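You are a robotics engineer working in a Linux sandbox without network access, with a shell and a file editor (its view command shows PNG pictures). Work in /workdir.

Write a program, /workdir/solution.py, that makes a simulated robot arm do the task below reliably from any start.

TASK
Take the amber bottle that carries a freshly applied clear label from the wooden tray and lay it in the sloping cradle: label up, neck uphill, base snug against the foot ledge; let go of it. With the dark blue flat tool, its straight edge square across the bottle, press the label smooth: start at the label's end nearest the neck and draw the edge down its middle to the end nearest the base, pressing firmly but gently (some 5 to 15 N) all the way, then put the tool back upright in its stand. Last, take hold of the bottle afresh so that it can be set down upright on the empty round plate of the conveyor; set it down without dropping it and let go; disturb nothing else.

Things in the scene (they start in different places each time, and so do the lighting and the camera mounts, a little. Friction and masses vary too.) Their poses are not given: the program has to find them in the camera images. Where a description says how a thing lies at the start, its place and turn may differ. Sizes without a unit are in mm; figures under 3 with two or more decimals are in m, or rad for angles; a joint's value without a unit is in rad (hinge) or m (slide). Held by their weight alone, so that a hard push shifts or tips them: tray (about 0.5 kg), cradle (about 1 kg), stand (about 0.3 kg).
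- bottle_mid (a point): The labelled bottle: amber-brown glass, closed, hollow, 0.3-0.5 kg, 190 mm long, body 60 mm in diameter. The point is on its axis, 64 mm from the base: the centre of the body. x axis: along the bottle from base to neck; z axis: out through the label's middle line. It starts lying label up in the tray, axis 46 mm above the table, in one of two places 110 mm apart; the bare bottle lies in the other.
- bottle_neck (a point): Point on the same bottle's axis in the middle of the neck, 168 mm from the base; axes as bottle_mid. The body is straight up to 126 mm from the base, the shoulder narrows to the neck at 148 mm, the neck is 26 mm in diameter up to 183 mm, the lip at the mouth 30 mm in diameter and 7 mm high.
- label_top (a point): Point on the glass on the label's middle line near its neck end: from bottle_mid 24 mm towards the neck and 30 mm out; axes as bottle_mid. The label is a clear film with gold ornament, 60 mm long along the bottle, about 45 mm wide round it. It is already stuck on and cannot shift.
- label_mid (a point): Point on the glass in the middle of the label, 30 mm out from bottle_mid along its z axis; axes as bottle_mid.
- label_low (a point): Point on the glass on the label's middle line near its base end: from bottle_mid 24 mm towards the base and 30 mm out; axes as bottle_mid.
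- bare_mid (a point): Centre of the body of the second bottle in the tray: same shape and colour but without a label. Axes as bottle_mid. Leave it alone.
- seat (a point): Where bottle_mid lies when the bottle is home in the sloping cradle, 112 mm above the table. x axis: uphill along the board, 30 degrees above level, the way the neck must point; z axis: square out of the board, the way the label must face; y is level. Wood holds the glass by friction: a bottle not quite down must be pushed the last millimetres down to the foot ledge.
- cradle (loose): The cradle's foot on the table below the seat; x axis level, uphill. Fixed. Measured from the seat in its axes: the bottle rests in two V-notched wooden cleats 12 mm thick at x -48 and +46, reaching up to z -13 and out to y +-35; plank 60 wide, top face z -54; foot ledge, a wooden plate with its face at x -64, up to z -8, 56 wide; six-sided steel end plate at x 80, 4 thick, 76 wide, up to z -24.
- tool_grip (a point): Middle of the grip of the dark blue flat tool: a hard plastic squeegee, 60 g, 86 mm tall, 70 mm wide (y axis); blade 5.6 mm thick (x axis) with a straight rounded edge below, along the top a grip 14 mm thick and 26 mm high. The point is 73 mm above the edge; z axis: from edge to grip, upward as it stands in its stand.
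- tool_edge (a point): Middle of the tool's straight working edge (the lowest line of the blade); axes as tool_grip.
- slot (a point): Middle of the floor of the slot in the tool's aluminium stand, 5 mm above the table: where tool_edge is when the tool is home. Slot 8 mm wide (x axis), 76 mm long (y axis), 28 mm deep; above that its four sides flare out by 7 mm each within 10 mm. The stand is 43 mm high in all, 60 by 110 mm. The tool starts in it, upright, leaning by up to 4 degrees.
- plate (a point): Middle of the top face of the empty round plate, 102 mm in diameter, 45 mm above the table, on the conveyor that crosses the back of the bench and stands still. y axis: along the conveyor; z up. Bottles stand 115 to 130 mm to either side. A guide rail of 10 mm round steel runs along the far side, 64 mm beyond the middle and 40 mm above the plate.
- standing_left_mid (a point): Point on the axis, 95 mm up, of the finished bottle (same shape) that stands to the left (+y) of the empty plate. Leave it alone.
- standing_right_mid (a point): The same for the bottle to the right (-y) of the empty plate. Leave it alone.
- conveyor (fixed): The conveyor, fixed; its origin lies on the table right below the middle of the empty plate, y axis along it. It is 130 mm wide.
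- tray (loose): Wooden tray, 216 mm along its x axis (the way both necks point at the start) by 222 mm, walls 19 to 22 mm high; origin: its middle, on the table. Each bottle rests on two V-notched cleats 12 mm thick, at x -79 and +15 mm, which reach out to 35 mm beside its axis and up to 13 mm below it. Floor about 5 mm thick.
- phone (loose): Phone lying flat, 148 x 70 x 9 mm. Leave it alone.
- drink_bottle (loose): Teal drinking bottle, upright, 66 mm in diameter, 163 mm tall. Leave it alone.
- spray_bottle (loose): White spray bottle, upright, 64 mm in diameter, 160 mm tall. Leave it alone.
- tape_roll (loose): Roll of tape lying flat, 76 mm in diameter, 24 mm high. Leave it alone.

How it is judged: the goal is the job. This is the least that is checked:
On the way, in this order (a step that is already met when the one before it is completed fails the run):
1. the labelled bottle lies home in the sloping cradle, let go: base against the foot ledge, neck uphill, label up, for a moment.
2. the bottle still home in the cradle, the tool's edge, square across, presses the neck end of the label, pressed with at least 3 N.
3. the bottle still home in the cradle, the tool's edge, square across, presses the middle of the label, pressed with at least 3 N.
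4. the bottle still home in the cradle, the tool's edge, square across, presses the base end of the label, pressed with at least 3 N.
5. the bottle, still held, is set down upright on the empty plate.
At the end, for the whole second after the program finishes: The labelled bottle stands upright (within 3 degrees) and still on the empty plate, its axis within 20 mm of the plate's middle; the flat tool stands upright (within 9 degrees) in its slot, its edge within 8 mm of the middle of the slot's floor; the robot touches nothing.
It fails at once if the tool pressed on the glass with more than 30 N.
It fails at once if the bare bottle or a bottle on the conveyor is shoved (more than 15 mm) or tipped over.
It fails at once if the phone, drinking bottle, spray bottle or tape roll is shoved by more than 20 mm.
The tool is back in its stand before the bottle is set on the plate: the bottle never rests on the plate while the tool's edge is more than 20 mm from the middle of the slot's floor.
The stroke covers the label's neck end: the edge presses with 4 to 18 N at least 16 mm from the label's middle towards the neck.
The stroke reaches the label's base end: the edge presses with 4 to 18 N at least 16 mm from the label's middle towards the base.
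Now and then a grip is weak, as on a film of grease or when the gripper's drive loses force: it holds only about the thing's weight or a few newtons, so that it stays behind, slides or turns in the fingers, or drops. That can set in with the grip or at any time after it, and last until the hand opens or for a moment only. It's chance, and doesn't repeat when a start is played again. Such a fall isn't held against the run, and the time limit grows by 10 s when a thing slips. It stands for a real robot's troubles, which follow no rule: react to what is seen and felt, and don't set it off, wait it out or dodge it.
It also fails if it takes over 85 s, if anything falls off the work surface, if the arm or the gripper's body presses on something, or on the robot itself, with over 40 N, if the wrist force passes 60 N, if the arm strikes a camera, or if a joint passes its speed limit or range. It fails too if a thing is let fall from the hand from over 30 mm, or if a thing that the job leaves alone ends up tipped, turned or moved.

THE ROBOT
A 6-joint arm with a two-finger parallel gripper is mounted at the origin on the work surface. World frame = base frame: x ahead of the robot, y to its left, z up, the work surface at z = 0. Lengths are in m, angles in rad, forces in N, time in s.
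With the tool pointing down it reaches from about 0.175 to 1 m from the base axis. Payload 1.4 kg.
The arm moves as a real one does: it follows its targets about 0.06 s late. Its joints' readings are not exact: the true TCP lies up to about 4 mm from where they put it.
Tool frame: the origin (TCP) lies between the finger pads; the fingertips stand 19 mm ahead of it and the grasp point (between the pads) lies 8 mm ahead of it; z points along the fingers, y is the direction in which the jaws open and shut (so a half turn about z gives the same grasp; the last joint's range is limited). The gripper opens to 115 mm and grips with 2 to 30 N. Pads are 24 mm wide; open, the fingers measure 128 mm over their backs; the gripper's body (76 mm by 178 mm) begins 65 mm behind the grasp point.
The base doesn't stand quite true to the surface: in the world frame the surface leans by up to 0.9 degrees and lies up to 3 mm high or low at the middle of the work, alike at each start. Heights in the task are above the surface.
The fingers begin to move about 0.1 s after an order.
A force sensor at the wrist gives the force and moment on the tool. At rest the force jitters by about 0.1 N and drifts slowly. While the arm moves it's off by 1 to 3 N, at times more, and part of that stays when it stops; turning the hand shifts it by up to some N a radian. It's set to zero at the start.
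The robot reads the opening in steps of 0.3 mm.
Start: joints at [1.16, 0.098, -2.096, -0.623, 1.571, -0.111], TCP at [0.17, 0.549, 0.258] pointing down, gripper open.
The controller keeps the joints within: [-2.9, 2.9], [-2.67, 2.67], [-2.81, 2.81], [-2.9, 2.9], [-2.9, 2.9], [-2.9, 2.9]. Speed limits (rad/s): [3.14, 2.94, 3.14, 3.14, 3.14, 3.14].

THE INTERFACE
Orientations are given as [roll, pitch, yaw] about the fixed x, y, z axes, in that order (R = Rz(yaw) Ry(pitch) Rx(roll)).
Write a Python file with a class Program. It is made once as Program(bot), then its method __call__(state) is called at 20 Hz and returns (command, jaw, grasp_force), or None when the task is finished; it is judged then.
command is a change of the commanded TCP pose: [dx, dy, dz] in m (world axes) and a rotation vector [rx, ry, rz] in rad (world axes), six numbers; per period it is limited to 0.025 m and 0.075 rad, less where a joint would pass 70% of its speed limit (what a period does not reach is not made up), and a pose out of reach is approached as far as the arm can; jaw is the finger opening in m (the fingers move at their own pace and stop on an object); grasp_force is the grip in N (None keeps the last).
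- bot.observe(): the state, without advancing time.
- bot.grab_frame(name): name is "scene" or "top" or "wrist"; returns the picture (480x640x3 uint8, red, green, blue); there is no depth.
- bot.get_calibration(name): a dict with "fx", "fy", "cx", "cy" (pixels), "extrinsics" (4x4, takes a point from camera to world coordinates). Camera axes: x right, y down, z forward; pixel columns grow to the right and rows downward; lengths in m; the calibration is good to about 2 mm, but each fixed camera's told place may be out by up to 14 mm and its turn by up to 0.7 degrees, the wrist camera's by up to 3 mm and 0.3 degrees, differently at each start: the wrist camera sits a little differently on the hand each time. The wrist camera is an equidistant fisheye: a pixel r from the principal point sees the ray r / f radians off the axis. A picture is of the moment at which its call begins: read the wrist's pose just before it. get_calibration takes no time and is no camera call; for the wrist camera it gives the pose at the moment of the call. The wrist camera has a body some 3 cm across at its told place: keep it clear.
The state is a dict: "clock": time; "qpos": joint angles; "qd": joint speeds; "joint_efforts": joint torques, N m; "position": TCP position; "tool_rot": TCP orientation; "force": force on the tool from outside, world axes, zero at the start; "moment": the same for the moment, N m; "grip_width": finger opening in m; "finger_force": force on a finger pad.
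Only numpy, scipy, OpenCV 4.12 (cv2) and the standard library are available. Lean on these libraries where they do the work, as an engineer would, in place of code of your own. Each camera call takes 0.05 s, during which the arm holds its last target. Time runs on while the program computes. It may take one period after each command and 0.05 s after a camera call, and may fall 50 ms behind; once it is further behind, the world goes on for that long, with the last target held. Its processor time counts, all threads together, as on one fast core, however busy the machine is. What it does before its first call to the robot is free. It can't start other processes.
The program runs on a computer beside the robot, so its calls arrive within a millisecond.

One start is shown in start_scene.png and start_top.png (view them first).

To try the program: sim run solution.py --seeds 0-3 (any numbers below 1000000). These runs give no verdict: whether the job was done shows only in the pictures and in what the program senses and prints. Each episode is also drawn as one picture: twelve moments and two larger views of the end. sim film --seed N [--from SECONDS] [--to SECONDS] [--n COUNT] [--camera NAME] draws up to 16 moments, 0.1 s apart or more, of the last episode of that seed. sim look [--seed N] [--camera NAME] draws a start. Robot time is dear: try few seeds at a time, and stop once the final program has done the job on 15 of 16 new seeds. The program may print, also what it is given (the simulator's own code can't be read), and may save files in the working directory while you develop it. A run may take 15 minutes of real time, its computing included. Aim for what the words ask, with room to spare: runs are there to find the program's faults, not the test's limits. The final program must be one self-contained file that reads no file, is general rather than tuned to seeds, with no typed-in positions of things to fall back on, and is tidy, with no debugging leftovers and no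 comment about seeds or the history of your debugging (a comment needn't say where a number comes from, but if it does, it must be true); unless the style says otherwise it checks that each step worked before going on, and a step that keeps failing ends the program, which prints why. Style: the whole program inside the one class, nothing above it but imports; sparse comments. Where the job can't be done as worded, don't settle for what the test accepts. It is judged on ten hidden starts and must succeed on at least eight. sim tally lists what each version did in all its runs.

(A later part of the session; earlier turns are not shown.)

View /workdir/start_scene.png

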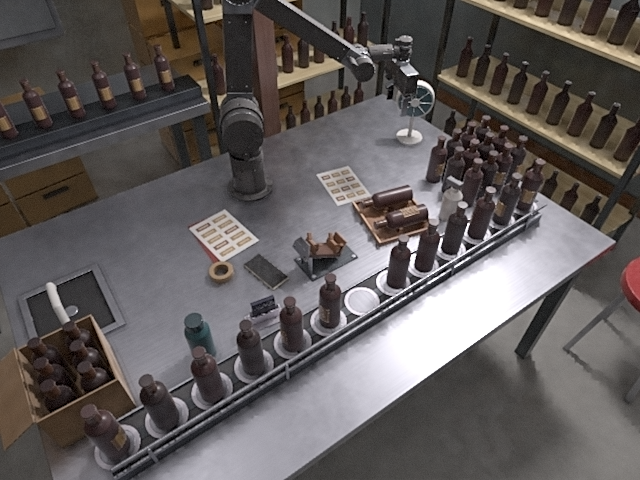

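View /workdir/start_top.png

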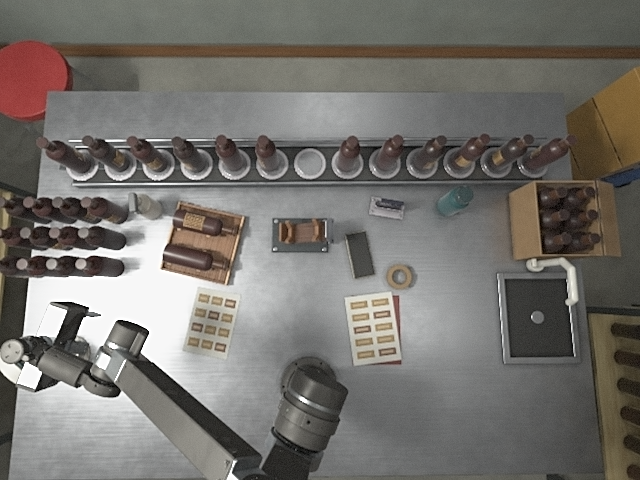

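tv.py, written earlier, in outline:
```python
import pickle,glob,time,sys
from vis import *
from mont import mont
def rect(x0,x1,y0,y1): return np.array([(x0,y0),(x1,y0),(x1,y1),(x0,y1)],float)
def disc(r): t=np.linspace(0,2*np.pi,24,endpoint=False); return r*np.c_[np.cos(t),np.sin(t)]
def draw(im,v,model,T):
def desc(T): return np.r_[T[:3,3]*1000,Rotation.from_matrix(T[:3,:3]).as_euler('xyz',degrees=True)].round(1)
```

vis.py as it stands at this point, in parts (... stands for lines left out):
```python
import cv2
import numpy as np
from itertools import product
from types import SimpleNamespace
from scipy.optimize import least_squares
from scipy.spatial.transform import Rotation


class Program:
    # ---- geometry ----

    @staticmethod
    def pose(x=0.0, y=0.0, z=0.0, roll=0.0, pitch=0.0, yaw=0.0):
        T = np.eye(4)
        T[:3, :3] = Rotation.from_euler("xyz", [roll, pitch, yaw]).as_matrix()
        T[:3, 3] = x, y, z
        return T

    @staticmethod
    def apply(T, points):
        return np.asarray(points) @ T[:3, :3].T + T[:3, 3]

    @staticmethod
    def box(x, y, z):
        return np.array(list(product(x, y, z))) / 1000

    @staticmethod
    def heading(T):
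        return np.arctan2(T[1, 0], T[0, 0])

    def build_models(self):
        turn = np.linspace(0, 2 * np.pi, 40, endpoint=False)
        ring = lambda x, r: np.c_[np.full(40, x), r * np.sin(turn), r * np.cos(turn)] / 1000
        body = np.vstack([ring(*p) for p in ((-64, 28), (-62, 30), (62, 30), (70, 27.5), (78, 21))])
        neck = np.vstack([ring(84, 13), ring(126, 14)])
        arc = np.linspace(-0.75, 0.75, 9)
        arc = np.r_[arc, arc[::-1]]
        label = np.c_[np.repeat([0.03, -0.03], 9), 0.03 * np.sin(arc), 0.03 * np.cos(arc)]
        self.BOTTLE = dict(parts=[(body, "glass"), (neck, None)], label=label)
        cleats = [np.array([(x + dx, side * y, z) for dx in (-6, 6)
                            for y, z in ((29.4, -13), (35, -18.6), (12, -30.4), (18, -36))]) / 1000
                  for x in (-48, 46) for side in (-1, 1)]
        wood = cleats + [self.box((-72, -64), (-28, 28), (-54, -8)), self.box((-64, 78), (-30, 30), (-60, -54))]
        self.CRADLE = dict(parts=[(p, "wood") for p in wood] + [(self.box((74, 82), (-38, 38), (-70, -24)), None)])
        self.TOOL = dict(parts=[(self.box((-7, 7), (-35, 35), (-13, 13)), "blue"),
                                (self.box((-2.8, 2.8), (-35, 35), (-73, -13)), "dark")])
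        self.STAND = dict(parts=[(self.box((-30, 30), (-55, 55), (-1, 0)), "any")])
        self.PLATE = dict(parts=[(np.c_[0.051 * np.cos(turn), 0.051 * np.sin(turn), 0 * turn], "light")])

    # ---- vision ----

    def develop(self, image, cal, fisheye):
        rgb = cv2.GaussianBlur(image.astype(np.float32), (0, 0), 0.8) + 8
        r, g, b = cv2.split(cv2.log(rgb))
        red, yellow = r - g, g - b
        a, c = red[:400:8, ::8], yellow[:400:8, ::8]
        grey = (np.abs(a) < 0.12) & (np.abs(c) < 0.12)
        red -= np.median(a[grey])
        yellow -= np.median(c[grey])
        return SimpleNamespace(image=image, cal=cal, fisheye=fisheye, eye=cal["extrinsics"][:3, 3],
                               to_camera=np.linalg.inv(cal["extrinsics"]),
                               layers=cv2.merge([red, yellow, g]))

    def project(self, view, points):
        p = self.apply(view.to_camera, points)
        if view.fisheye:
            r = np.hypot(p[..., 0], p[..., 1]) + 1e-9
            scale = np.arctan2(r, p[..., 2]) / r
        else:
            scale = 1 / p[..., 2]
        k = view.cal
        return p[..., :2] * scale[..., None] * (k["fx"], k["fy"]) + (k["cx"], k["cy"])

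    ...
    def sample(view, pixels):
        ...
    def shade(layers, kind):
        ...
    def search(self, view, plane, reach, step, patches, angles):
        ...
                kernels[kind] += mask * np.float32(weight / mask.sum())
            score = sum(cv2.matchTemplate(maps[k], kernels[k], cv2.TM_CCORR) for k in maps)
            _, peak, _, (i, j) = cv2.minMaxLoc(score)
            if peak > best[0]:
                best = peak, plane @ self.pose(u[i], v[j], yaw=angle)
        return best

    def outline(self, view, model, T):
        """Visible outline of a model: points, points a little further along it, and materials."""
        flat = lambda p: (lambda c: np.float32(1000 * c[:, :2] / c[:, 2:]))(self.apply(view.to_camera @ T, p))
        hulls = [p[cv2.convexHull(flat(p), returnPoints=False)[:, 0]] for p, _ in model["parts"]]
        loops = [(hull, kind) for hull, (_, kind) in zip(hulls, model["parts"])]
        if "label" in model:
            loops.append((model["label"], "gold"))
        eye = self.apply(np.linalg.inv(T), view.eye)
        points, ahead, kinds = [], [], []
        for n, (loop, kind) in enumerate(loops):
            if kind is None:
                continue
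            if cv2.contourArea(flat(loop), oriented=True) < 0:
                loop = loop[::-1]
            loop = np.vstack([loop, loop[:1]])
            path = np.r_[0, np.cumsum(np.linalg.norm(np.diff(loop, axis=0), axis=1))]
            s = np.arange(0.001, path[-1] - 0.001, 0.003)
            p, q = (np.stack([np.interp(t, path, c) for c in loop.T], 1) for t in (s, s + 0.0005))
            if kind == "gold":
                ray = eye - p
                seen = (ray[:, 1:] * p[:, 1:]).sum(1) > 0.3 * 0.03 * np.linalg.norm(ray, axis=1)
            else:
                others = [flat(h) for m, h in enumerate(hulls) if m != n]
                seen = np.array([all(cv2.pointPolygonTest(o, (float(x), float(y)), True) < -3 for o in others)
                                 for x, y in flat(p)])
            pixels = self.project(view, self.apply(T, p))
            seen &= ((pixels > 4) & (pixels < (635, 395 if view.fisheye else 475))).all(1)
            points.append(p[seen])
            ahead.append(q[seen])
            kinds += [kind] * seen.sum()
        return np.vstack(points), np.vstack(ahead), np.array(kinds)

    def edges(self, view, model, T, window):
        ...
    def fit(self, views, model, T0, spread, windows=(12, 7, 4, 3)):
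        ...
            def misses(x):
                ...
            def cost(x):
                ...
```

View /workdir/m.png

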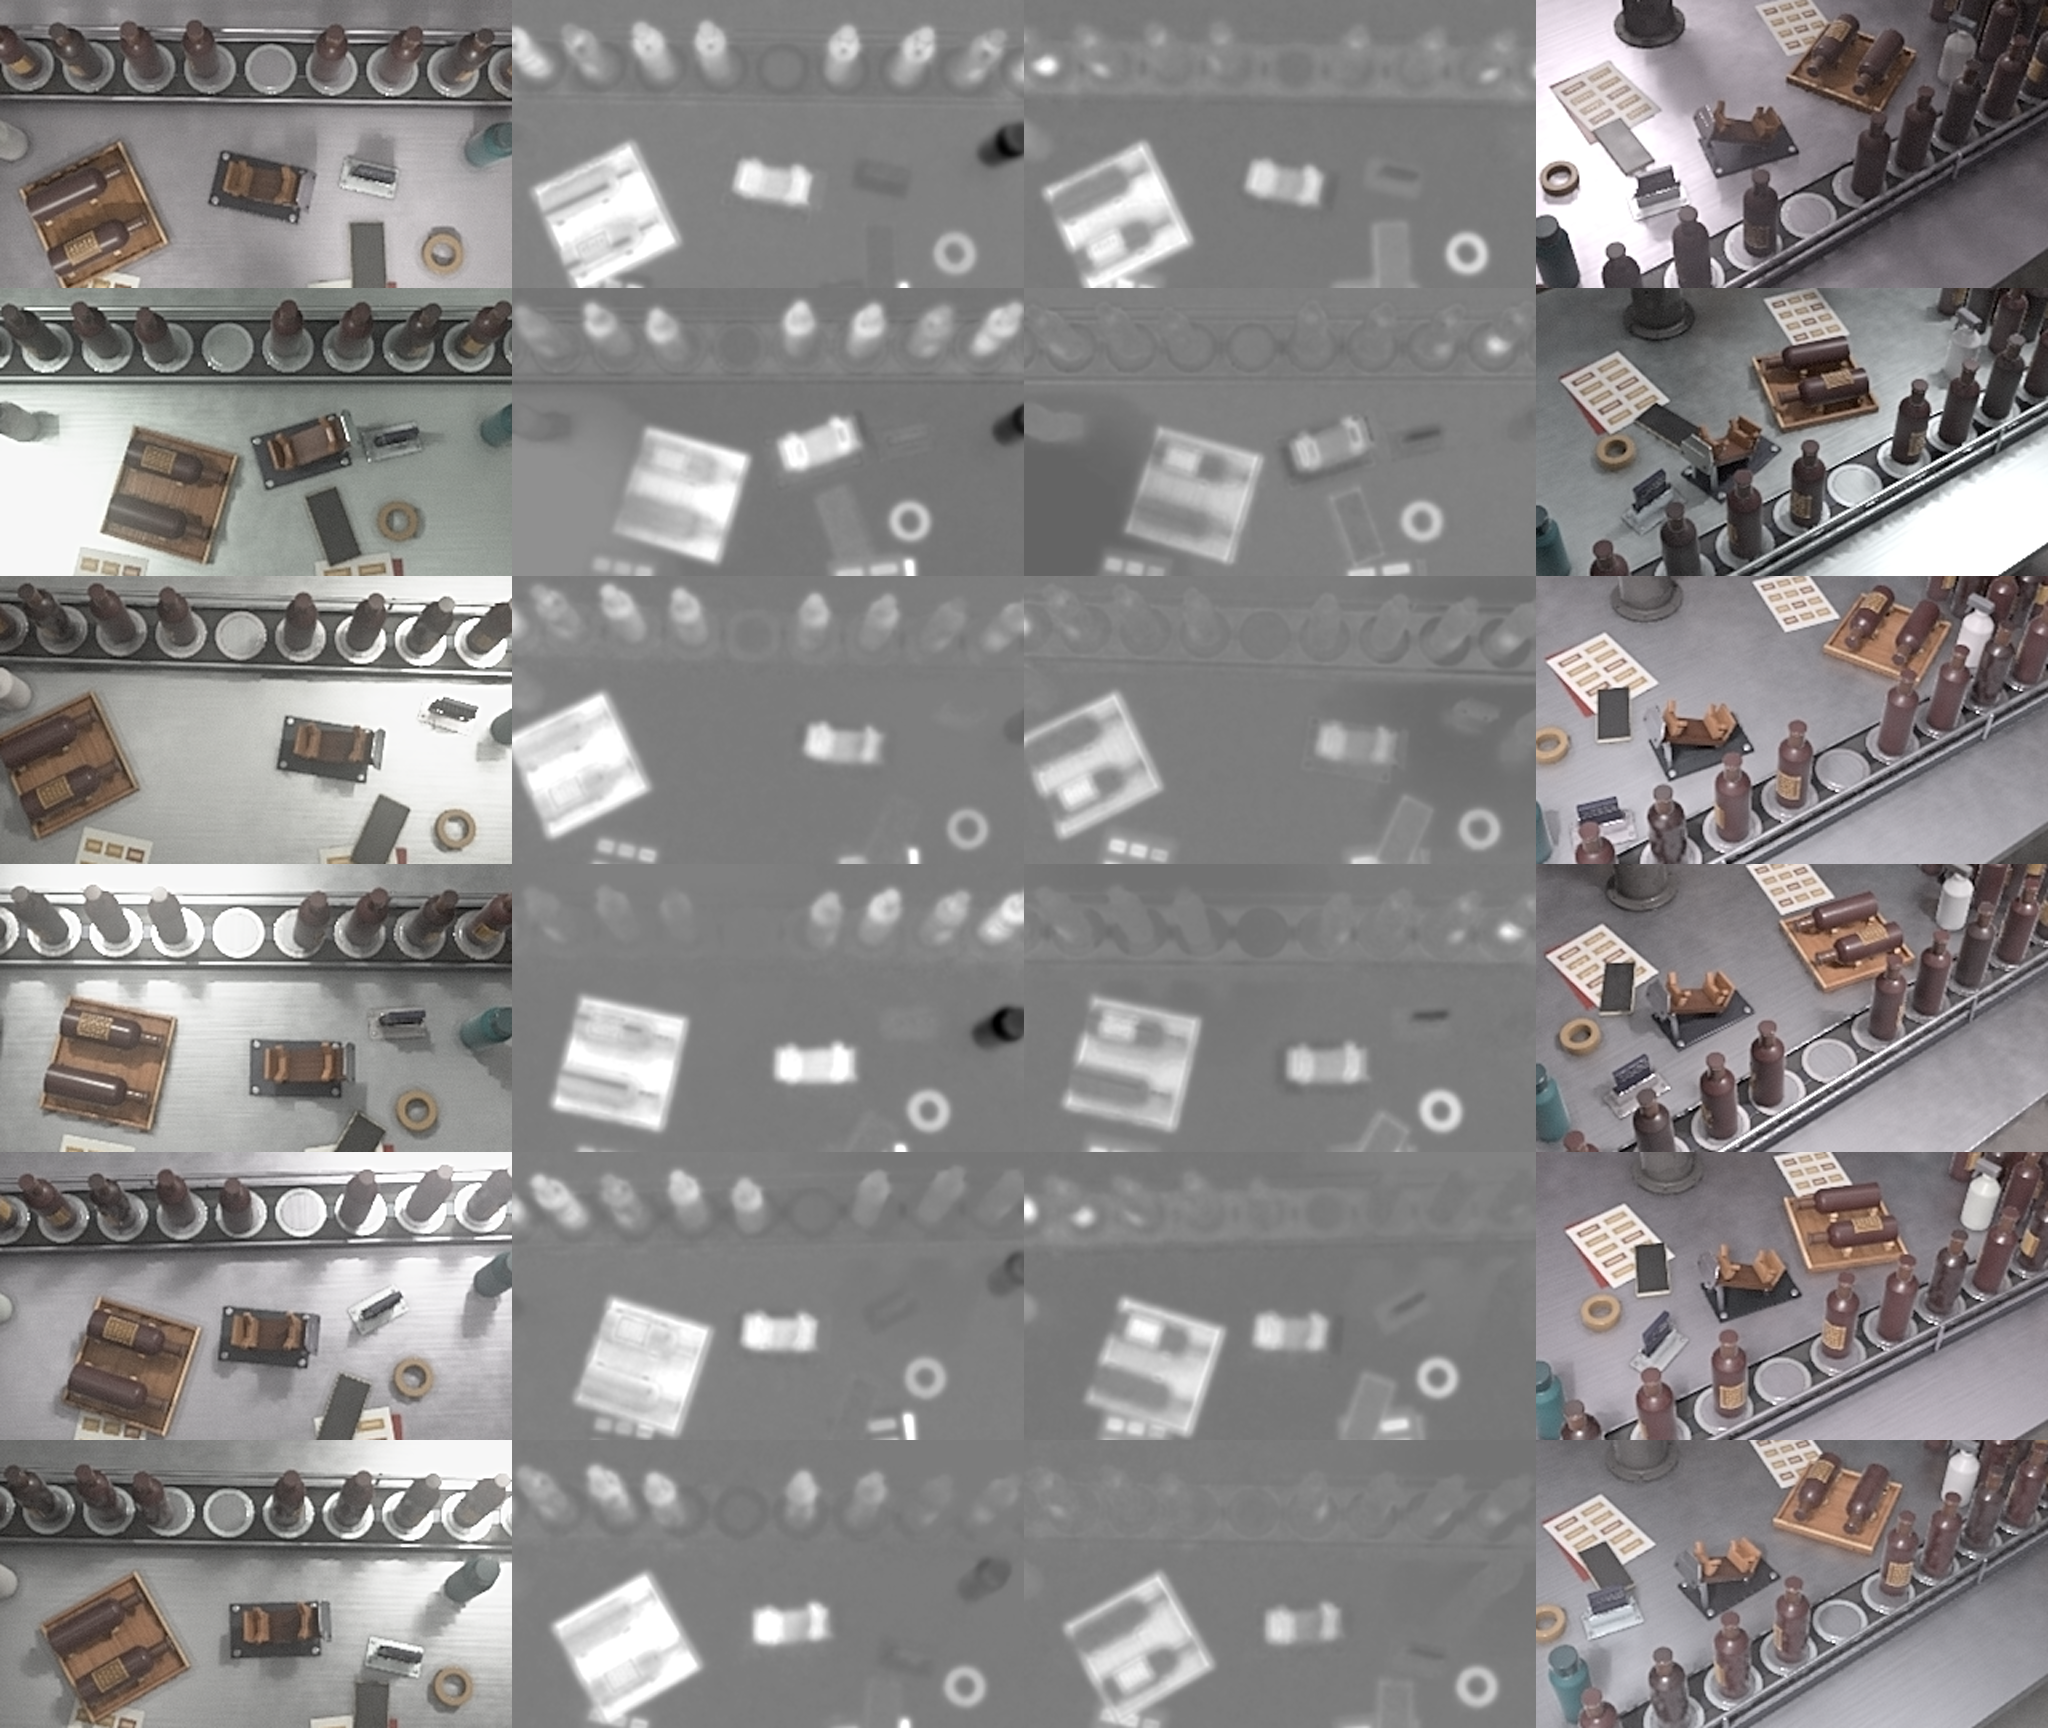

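```bash
cd /workdir; python3 - <<'E'
s=open('vis.py').read()
a=s.index("    def develop");b=s.index("    def project")
s=s[:a]+'''    @staticmethod
    def develop(image, cal, fisheye):
        r, g, b = cv2.split(cv2.GaussianBlur(image.astype(np.float32), (0, 0), 0.8) + 4)
        tint = np.stack([(c[:400:8, ::8] / g[:400:8, ::8]).ravel() for c in (r, b)], 1)
        tint = np.median(tint[(np.abs(tint - 1) < 0.12).all(1)], axis=0)
        level = 0.5 * g + 0.3 * np.median(g[:400:8, ::8])
        layers = cv2.merge([(r / tint[0] - g) / level, (g - b / tint[1]) / level, cv2.log(g)])
        return SimpleNamespace(image=image, cal=cal, fisheye=fisheye, layers=layers,
                               eye=cal["extrinsics"][:3, 3], to_camera=np.linalg.inv(cal["extrinsics"]))

'''+s[b:]
a=s.index("    @staticmethod\n    def shade");b=s.index("    def outline")
s=s[:a]+'''    @staticmethod
    def shade(layers, kind):
        """How much each pixel looks like the given material; a clear difference is about 1."""
        red, yellow, light = layers[..., 0], layers[..., 1], layers[..., 2]
        if kind == "wood":
            return np.clip(red + yellow, 0, 0.6) / 0.4
        if kind == "gold":
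            return np.clip(yellow, 0, 0.45) / 0.25
        if kind == "glass":
            return np.clip(red - 1.5 * np.abs(yellow), 0, 0.3) / 0.18
        if kind == "blue":
            return np.clip(np.minimum(red + 0.05, 0) - yellow, 0, 0.3) / 0.25 - light / 0.8
        if kind == "plain":
            return -np.clip(np.abs(red), 0, 0.3) / 0.15
        return light / (-0.5 if kind == "dark" else 0.5)

    def search(self, view, plane, reach, step, tests, angles):
        """Best place and turn of a template in the given plane. Each of its tests asks that one
        rectangle (mm) shows more of a material than another; the score is at most 1."""
        u, v = (np.arange(-r, r + step / 2, step) for r in reach)
        corners = lambda r: np.array([(r[0], r[2]), (r[1], r[2]), (r[1], r[3]), (r[0], r[3])]) / 1000 / step
        size = 1 + int(max(np.linalg.norm(corners(r), axis=1).max() for t in tests for r in t[1:]))
        pad = lambda w: w[0] + step * np.arange(-size, len(w) + size)
        grid = np.stack(np.broadcast_arrays(pad(u)[None], pad(v)[:, None], 0.0), -1)
        layers = self.sample(view, self.project(view, self.apply(plane, grid)))
        maps = {t[0]: self.shade(layers, t[0]).astype(np.float32) for t in tests}

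        def kernel(rect, turn):
            mask = np.zeros((2 * size + 1,) * 2, np.uint8)
            cv2.fillPoly(mask, [np.int32(16 * (corners(rect) @ turn.T + size))], 1, shift=4)
            return mask / np.float32(mask.sum())

        best = (-np.inf, None)
        for angle in np.radians(angles):
            turn = self.pose(yaw=angle)[:2, :2]
            score = 0
            for kind, more, less in tests:
                contrast = cv2.matchTemplate(maps[kind], kernel(more, turn) - kernel(less, turn), cv2.TM_CCORR)
                score += (1 - np.exp(-2 * np.maximum(contrast, -0.3))) / len(tests)
            _, peak, _, (i, j) = cv2.minMaxLoc(score)
            if peak > best[0]:
                best = peak, plane @ self.pose(u[i], v[j], yaw=angle)
        return best

'''+s[b:]
a=s.index("    # ---- vision")
s=s[:a]+'''        label, front, rear = (-26, 26, -16, 16), (36, 64, -24, 24), (-60, -36, -24, 24)
        self.BOTTLE["tests"] = [
            ("gold", label, front), ("gold", label, rear),
            ("glass", front, (36, 64, 35, 48)), ("glass", front, (36, 64, -48, -35)),
            ("glass", rear, (-60, -36, 35, 48)), ("glass", rear, (-60, -36, -48, -35)),
            ("glass", rear, (-82, -69, -24, 24)), ("glass", (64, 78, -16, 16), (-82, -69, -24, 24))]
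        low, high = (-50, 10, -25, 25), (10, 75, -25, 25)
        self.CRADLE["tests"] = [
            ("wood", low, (-50, 10, 40, 55)), ("wood", low, (-50, 10, -55, -40)),
            ("wood", high, (10, 75, 40, 55)), ("wood", high, (10, 75, -55, -40)),
            ("wood", (-55, -30, -25, 25), (-85, -68, -25, 25)), ("wood", (50, 75, -25, 25), (95, 110, -25, 25))]
        grip = (-6, 6, -32, 32)
        self.TOOL["tests"] = [
            ("blue", grip, (16, 28, -32, 32)), ("blue", grip, (-28, -16, -32, 32)),
            ("blue", (-6, 6, 12, 32), (-6, 6, 44, 58)), ("blue", (-6, 6, -32, -12), (-6, 6, -58, -44))]
        middle = (-30, 30, -30, 30)
        self.PLATE["tests"] = (
            [("light", (*np.sort([a * 24, a * 33]), *np.sort([b * 24, b * 33])),
              (*np.sort([a * 39, a * 47]), *np.sort([b * 42, b * 60]))) for a in (-1, 1) for b in (-1, 1)]
            + [("plain", middle, (-30, 50, *np.sort([b * 95, b * 150]))) for b in (-1, 1)]
            + [("light", middle, (-30, 30, *np.sort([b * 105, b * 140]))) for b in (-1, 1)])

'''+s[a:]
open('vis.py','w').write(s)
s=open('tv.py').read()
a=s.index("def rect");b=s.index("def draw");s=s[:a]+s[b:]
a=s.index("    full=");b=s.index("if __name")
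s=s[:a]+'''    full=np.arange(0,360,10);half=full[:18]
    return [P.search(v,P.pose(.44,0,.07),(.18,.45),.006,P.BOTTLE['tests'],full),P.search(v,P.pose(.44,0,.075),(.18,.45),.006,P.CRADLE['tests'],half+180),P.search(v,P.pose(.44,0,.085),(.14,.45),.004,P.TOOL['tests'],half-90),P.search(v,P.pose(.65,0,.045),(.15,.35),.004,P.PLATE['tests'],[0])]
'''+s[b:]
open('tv.py','w').write(s)
E
python3 tv.py
```

View /workdir/m.png

```text
0 0.08 0.84 [416. 252. -90.] 0.90 [464.  -6. -80.] 0.86 [ 508. -246.  -40.] 0.86 [688. -34.   0.]
1 0.08 0.75 [446. 222. -90.] 0.90 [494. -48. -90.] 0.88 [ 520. -250.   30.] 0.89 [676.  82.   0.]
2 0.08 0.85 [434. 276. -90.] 0.88 [ 464.  -90. -100.] 0.88 [ 388. -274.    0.] 0.85 [676. -34.   0.]
3 0.08 0.73 [362. 354. -70.] 0.88 [ 434.   72. -110.] 0.87 [ 468. -370.  -10.] 0.91 [692. -78.   0.]
4 0.08 0.74 [476. 342. -70.] 0.93 [416.   0. -90.] 0.87 [ 364. -246.   10.] 0.90 [676.  -6.   0.]
5 0.08 0.77 [ 350.  390. -100.] 0.88 [458.  48. -70.] 0.79 [ 476. -230.  -10.] 0.89 [696.  70.   0.]
6 0.08 0.67 [320. 336. -60.] 0.84 [ 440.   12. -100.] 0.77 [ 444. -206.  -10.] 0.84 [676. -14.   0.]
7 0.08 0.78 [386. 282. -90.] 0.92 [422.  18. -90.] 0.85 [ 504. -262.  -10.] 0.90 [684.  58.   0.]
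8 0.08 0.87 [ 452.  306. -110.] 0.94 [392. -90. -90.] 0.88 [ 476. -338.  -50.] 0.88 [688. 102.   0.]
9 0.08 0.87 [440. 342. -70.] 0.91 [494.  12. -70.] 0.88 [ 484. -266.    0.] 0.92 [684. -30.   0.]
10 0.08 0.63 [416. 282. -80.] 0.86 [434. -90. -90.] 0.88 [ 492. -354.   20.] 0.84 [708. -58.   0.]
11 0.08 0.87 [ 374.  354. -100.] 0.93 [416.  42. -70.] 0.85 [ 408. -226.  -10.] 0.92 [668. -14.   0.]
12 0.08 0.84 [392. 378. -90.] 0.90 [416.  18. -90.] 0.93 [ 452. -206.   10.] 0.79 [688.  94.   0.]
13 0.08 0.54 [ 470.  192. -110.] 0.81 [482. -72. -70.] 0.82 [ 492. -254.   20.] 0.78 [700.  70.   0.]
14 0.08 0.85 [500. 354. -90.] 0.91 [ 428.   24. -100.] 0.92 [ 444. -190.   50.] 0.86 [712. -14.   0.]
15 0.08 0.74 [380. 390. -60.] 0.70 [ 464. -120. -100.] 0.76 [ 520. -362.  -20.] 0.84 [700.  38.   0.]
16 0.08 0.87 [482. 234. -90.] 0.93 [446. -54. -80.] 0.90 [ 484. -398.   10.] 0.86 [668. -18.   0.]
17 0.08 0.61 [368. 366. -80.] 0.87 [446.  30. -90.] 0.78 [ 500. -282.  -10.] 0.78 [688. -90.   0.]
18 0.08 0.88 [410. 360. -90.] 0.92 [476.  78. -90.] 0.91 [ 516. -170.   30.] 0.86 [704.  10.   0.]
19 0.08 0.79 [ 398.  408. -100.] 0.88 [458.  18. -90.] 0.90 [ 488. -230.  -10.] 0.90 [676.  90.   0.]
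20 0.08 0.86 [ 530.  288. -100.] 0.91 [500. -18. -70.] 0.82 [ 448. -198.  -10.] 0.88 [696.  10.   0.]
21 0.08 0.61 [ 488.  318. -100.] 0.88 [404. -60. -90.] 0.85 [ 480. -262.   10.] 0.73 [676.  38.   0.]
22 0.08 0.76 [ 512.  294. -100.] 0.91 [446.  -6. -80.] 0.85 [ 504. -282.  -40.] 0.83 [680. -54.   0.]
23 0.08 0.80 [ 428.  378. -100.] 0.92 [440.  60. -90.] 0.93 [ 496. -334.   10.] 0.94 [704.  14.   0.]
24 0.08 0.81 [ 464.  282. -100.] 0.83 [428.  12. -90.] 0.89 [ 500. -214.  -10.] 0.83 [672. -50.   0.]
25 0.08 0.75 [ 452.  270. -110.] 0.85 [440.   0. -90.] 0.85 [ 484. -226.   30.] 0.82 [696. -78.   0.]
26 0.08 0.79 [ 422.  324. -110.] 0.89 [470. -18. -90.] 0.84 [ 496. -318.  -10.] 0.85 [688. -58.   0.]
27 0.08 0.85 [410. 318. -80.] 0.93 [440.   6. -70.] 0.89 [ 404. -194.   50.] 0.90 [704. -42.   0.]
28 0.08 0.85 [ 512.  348. -100.] 0.92 [470. -42. -70.] 0.91 [ 492. -330.  -40.] 0.92 [676.  46.   0.]
29 0.08 0.73 [488. 276. -80.] 0.88 [434.  -6. -90.] 0.92 [ 432. -310.   20.] 0.93 [680. -14.   0.]
30 0.08 0.78 [476. 354. -90.] 0.89 [404.  30. -90.] 0.93 [ 480. -250.   10.] 0.84 [668.  -2.   0.]
31 0.08 0.87 [404. 312. -90.] 0.91 [428.  24. -80.] 0.87 [ 512. -186.  -10.] 0.89 [668. -62.   0.]
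32 0.08 0.81 [356. 402. -90.] 0.90 [ 452.   54. -100.] 0.82 [448. 422. -20.] 0.90 [700.  30.   0.]
33 0.08 0.83 [458. 336. -60.] 0.92 [ 428.  -54. -100.] 0.86 [ 480. -290.  -40.] 0.93 [708.  -6.   0.]
34 0.08 0.71 [344. 288. -60.] 0.82 [434. -18. -90.] 0.84 [ 368. -254.  -10.] 0.82 [672.  70.   0.]
35 0.08 0.74 [ 338.  402. -110.] 0.88 [410.   6. -90.] 0.81 [ 400. -238.   30.] 0.76 [672.   2.   0.]
36 0.07 0.76 [464. 252. -90.] 0.89 [ 404.  -66. -100.] 0.80 [ 464. -310.  -20.] 0.75 [684.  -2.   0.]
37 0.08 0.85 [ 434.  210. -110.] 0.92 [398. -60. -80.] 0.83 [ 476. -338.    0.] 0.89 [676.  14.   0.]
38 0.08 0.78 [ 398.  402. -100.] 0.89 [470.  36. -90.] 0.85 [ 444. -278.  -40.] 0.75 [700. -70.   0.]
39 0.08 0.84 [482. 366. -90.] 0.92 [ 512.  108. -100.] 0.96 [ 528. -250.  -10.] 0.91 [688.  26.   0.]
```

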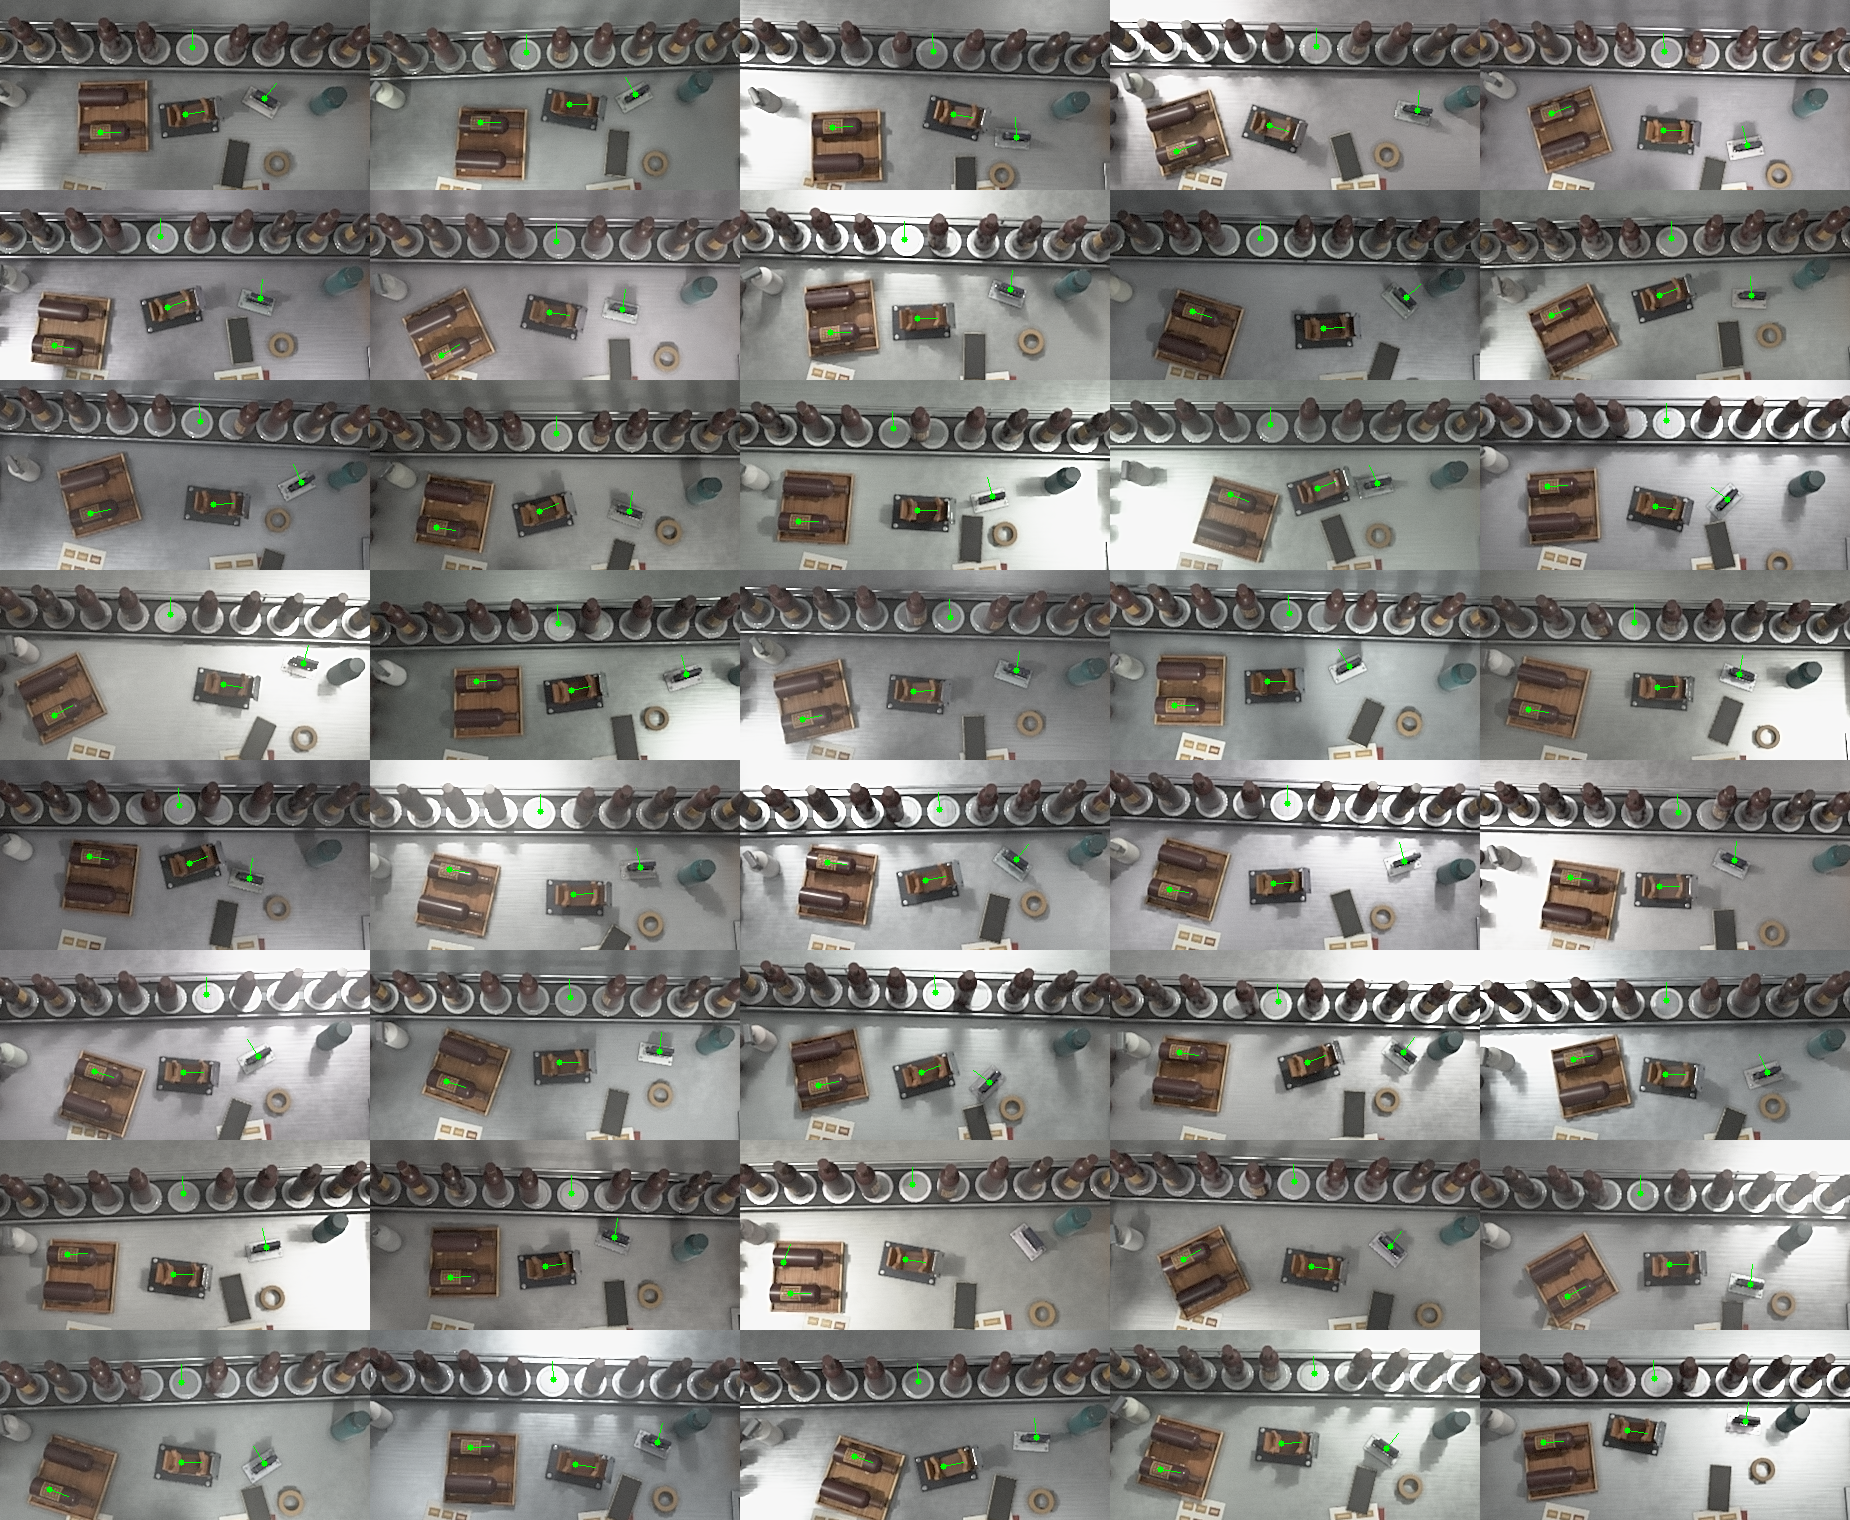

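```bash
cd /workdir; sed -i 's|return np.clip(np.minimum(red + 0.05, 0) - yellow, 0, 0.3) / 0.25 - light / 0.8|return np.clip(-yellow, 0, 0.3) / 0.25 - np.clip(np.abs(red), 0, 0.25) / 0.25 - light / 0.8|' vis.py; python3 tv.py | awk '{print $1,$11,$12,$13,$14,$15,$16,$17}' | sed -n '30,36p'
cat > tw.py <<'E'
from tv import *
np.set_printoptions(suppress=True,linewidth=200)
I=[]
def crop(im,v,T):
    c=np.int32(P.project(v,T[:3,3])*2); im=cv2.copyMakeBorder(im,300,300,300,300,0)
    return im[c[1]+50:c[1]+550,c[0]+100:c[0]+500]
def lev(T,z): return P.pose(T[0,3],T[1,3],z,yaw=P.heading(T))
for f in sorted(glob.glob('data/p1*')):
    log,sh=pickle.load(open(f,'rb')); V=[P.develop(s[3],s[2],s[0]=='wrist') for s in sh]
    r=coarse(V[0]); print('top',[desc(T)[[0,1,5]] for a,T in r])
    for name,k,idx in (('BOTTLE',0,(3,4)),('CRADLE',1,(5,8)),('TOOL',2,(7,)),('PLATE',3,(5,))):
        m=getattr(P,name)
        for i in idx:
            t=time.process_time()
            a,T=P.search(V[i],r[k][1],(.04,.04),.002,m['tests'],np.arange(-15,16,3) if k<3 else [0])
            if k==0: T0,sp=lev(T,.046),(8,8,4,5,1,4)
            if k==1: T0,sp=lev(T,.112)@P.pose(-.005,pitch=-np.pi/6),(8,8,4,.5,.5,4)
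            if k==2: T0,sp=lev(T,.078),(6,6,3,1,2,4)
            if k==3: T0,sp=lev(T,.045),(8,8,3,.3,.3,.01)
            T,q=P.fit([V[i]],m,T0,sp,(16,9,5,3))
            print(name,i,round(a,2),desc(T0),desc(T),round(q,2),round(time.process_time()-t,3))
            im=cv2.resize(V[i].image,None,fx=2,fy=2); draw(im,V[i],m,T)
            if k==2:
                S,q=P.fit([V[i]],P.STAND,lev(T,.005),(4,3,2,.3,.3,2),(8,5,3)); print('stand',desc(S),q); draw(im,V[i],P.STAND,S)
            I.append(crop(im,V[i],T))
mont(I,6)
E
python3 tw.py
```

View /workdir/m.png

```text
29 0.92 [ 432. -310. 20.] 0.93 [680.
30 0.93 [ 480. -250. 10.] 0.84 [668.
31 0.86 [ 512. -186. -10.] 0.89 [668.
32 -100.] 0.83 [ 508. -334. -50.] 0.90
33 -100.] 0.85 [ 480. -290. -40.] 0.93
34 0.85 [ 368. -254. -10.] 0.82 [672.
35 -90.] 0.82 [ 400. -238. 30.] 0.76
top [array([446., 222., -90.]), array([494., -48., -90.]), array([ 524., -254.,   30.]), array([676.,  82.,   0.])]
BOTTLE 3 0.82 [454. 210.  46.   0.   0. -93.] [456.  206.7  44.1   2.8   0.  -92.2] 0.98 0.079
BOTTLE 4 0.86 [458. 212.  46.   0.   0. -93.] [461.4 209.8  46.    5.5   0.1 -93.2] 0.9 0.077
CRADLE 5 0.91 [512.3 -63.  112.    0.  -30.  -93. ] [ 509.6  -66.8  112.1    4.3  -29.6 -101.7] 0.99 0.083
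CRADLE 8 0.89 [506.8 -73.1 112.    0.  -30.  -99. ] [ 507.8  -68.   111.5    1.3  -29.9 -101.7] 1.0 0.082
TOOL 7 0.85 [ 541.7 -280.7   78.     0.     0.    36. ] [ 545.5 -279.2   78.3    0.    -0.3   29. ] 0.85 0.043
stand [ 547.2 -277.3    4.     0.     0.    28.5] 1.0
PLATE 5 0.87 [696.  80.  45.   0.   0.   0.] [688.3  76.4  45.3   0.   -0.   -0. ] 0.88 0.028
top [array([428., 222., -90.]), array([482., -30., -80.]), array([ 524., -266.,  -40.]), array([700., -54.,   0.])]
BOTTLE 3 0.91 [422. 224.  46.   0.   0. -90.] [419.3 221.6  45.2   1.6  -0.4 -88.3] 0.86 0.077
BOTTLE 4 0.9 [422. 226.  46.   0.   0. -90.] [420.8 225.6  48.4   0.7   0.1 -87.3] 0.88 0.077
CRADLE 5 0.92 [472.9 -24.5 112.   -0.  -30.  -80. ] [472.7 -31.2 114.    2.  -30.  -84.1] 0.99 0.083
CRADLE 8 0.89 [471.8 -36.9 112.    0.  -30.  -89. ] [474.5 -35.1 113.1  -3.1 -29.7 -82.5] 1.0 0.083
TOOL 7 0.94 [ 514.5 -271.1   78.     0.     0.   -31. ] [ 522.2 -267.3   78.2    0.     2.7  -31.1] 0.91 0.041
stand [ 524.2 -267.5    4.3   -0.     0.   -30.7] 1.0
PLATE 5 0.91 [696. -46.  45.   0.   0.   0.] [687.3 -46.5  47.    0.   -0.1  -0. ] 1.0 0.028
top [array([446., 258., -90.]), array([ 488., -114., -100.]), array([ 416., -302.,    0.]), array([700., -50.,   0.])]
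BOTTLE 3 0.93 [432. 252.  46.   0.   0. -87.] [431.3 250.3  44.2  -2.1   0.1 -87. ] 0.94 0.076
BOTTLE 4 0.92 [432. 256.  46.   0.   0. -87.] [430.8 254.3  47.8   1.3   0.1 -86. ] 0.73 0.077
CRADLE 5 0.82 [ 479.2 -109.4  112.     0.   -30.  -106. ] [ 478.6 -111.4  114.9   -1.1  -30.  -103.6] 0.99 0.082
CRADLE 8 0.83 [ 474.2 -124.8  112.     0.   -30.  -103. ] [ 477.  -116.6  112.4    0.1  -29.9 -103.3] 1.0 0.082
TOOL 7 0.92 [ 420. -308.   78.    0.    0.  -15.] [ 414.8 -311.4   78.5   -0.     0.1   -7. ] 0.82 0.04
stand [ 413.3 -307.8    5.     0.    -0.    -4.6] 0.9912280701754386
PLATE 5 0.92 [688. -44.  45.   0.   0.   0.] [678.  -42.1  46.1   0.   -0.   -0. ] 0.99 0.028
```

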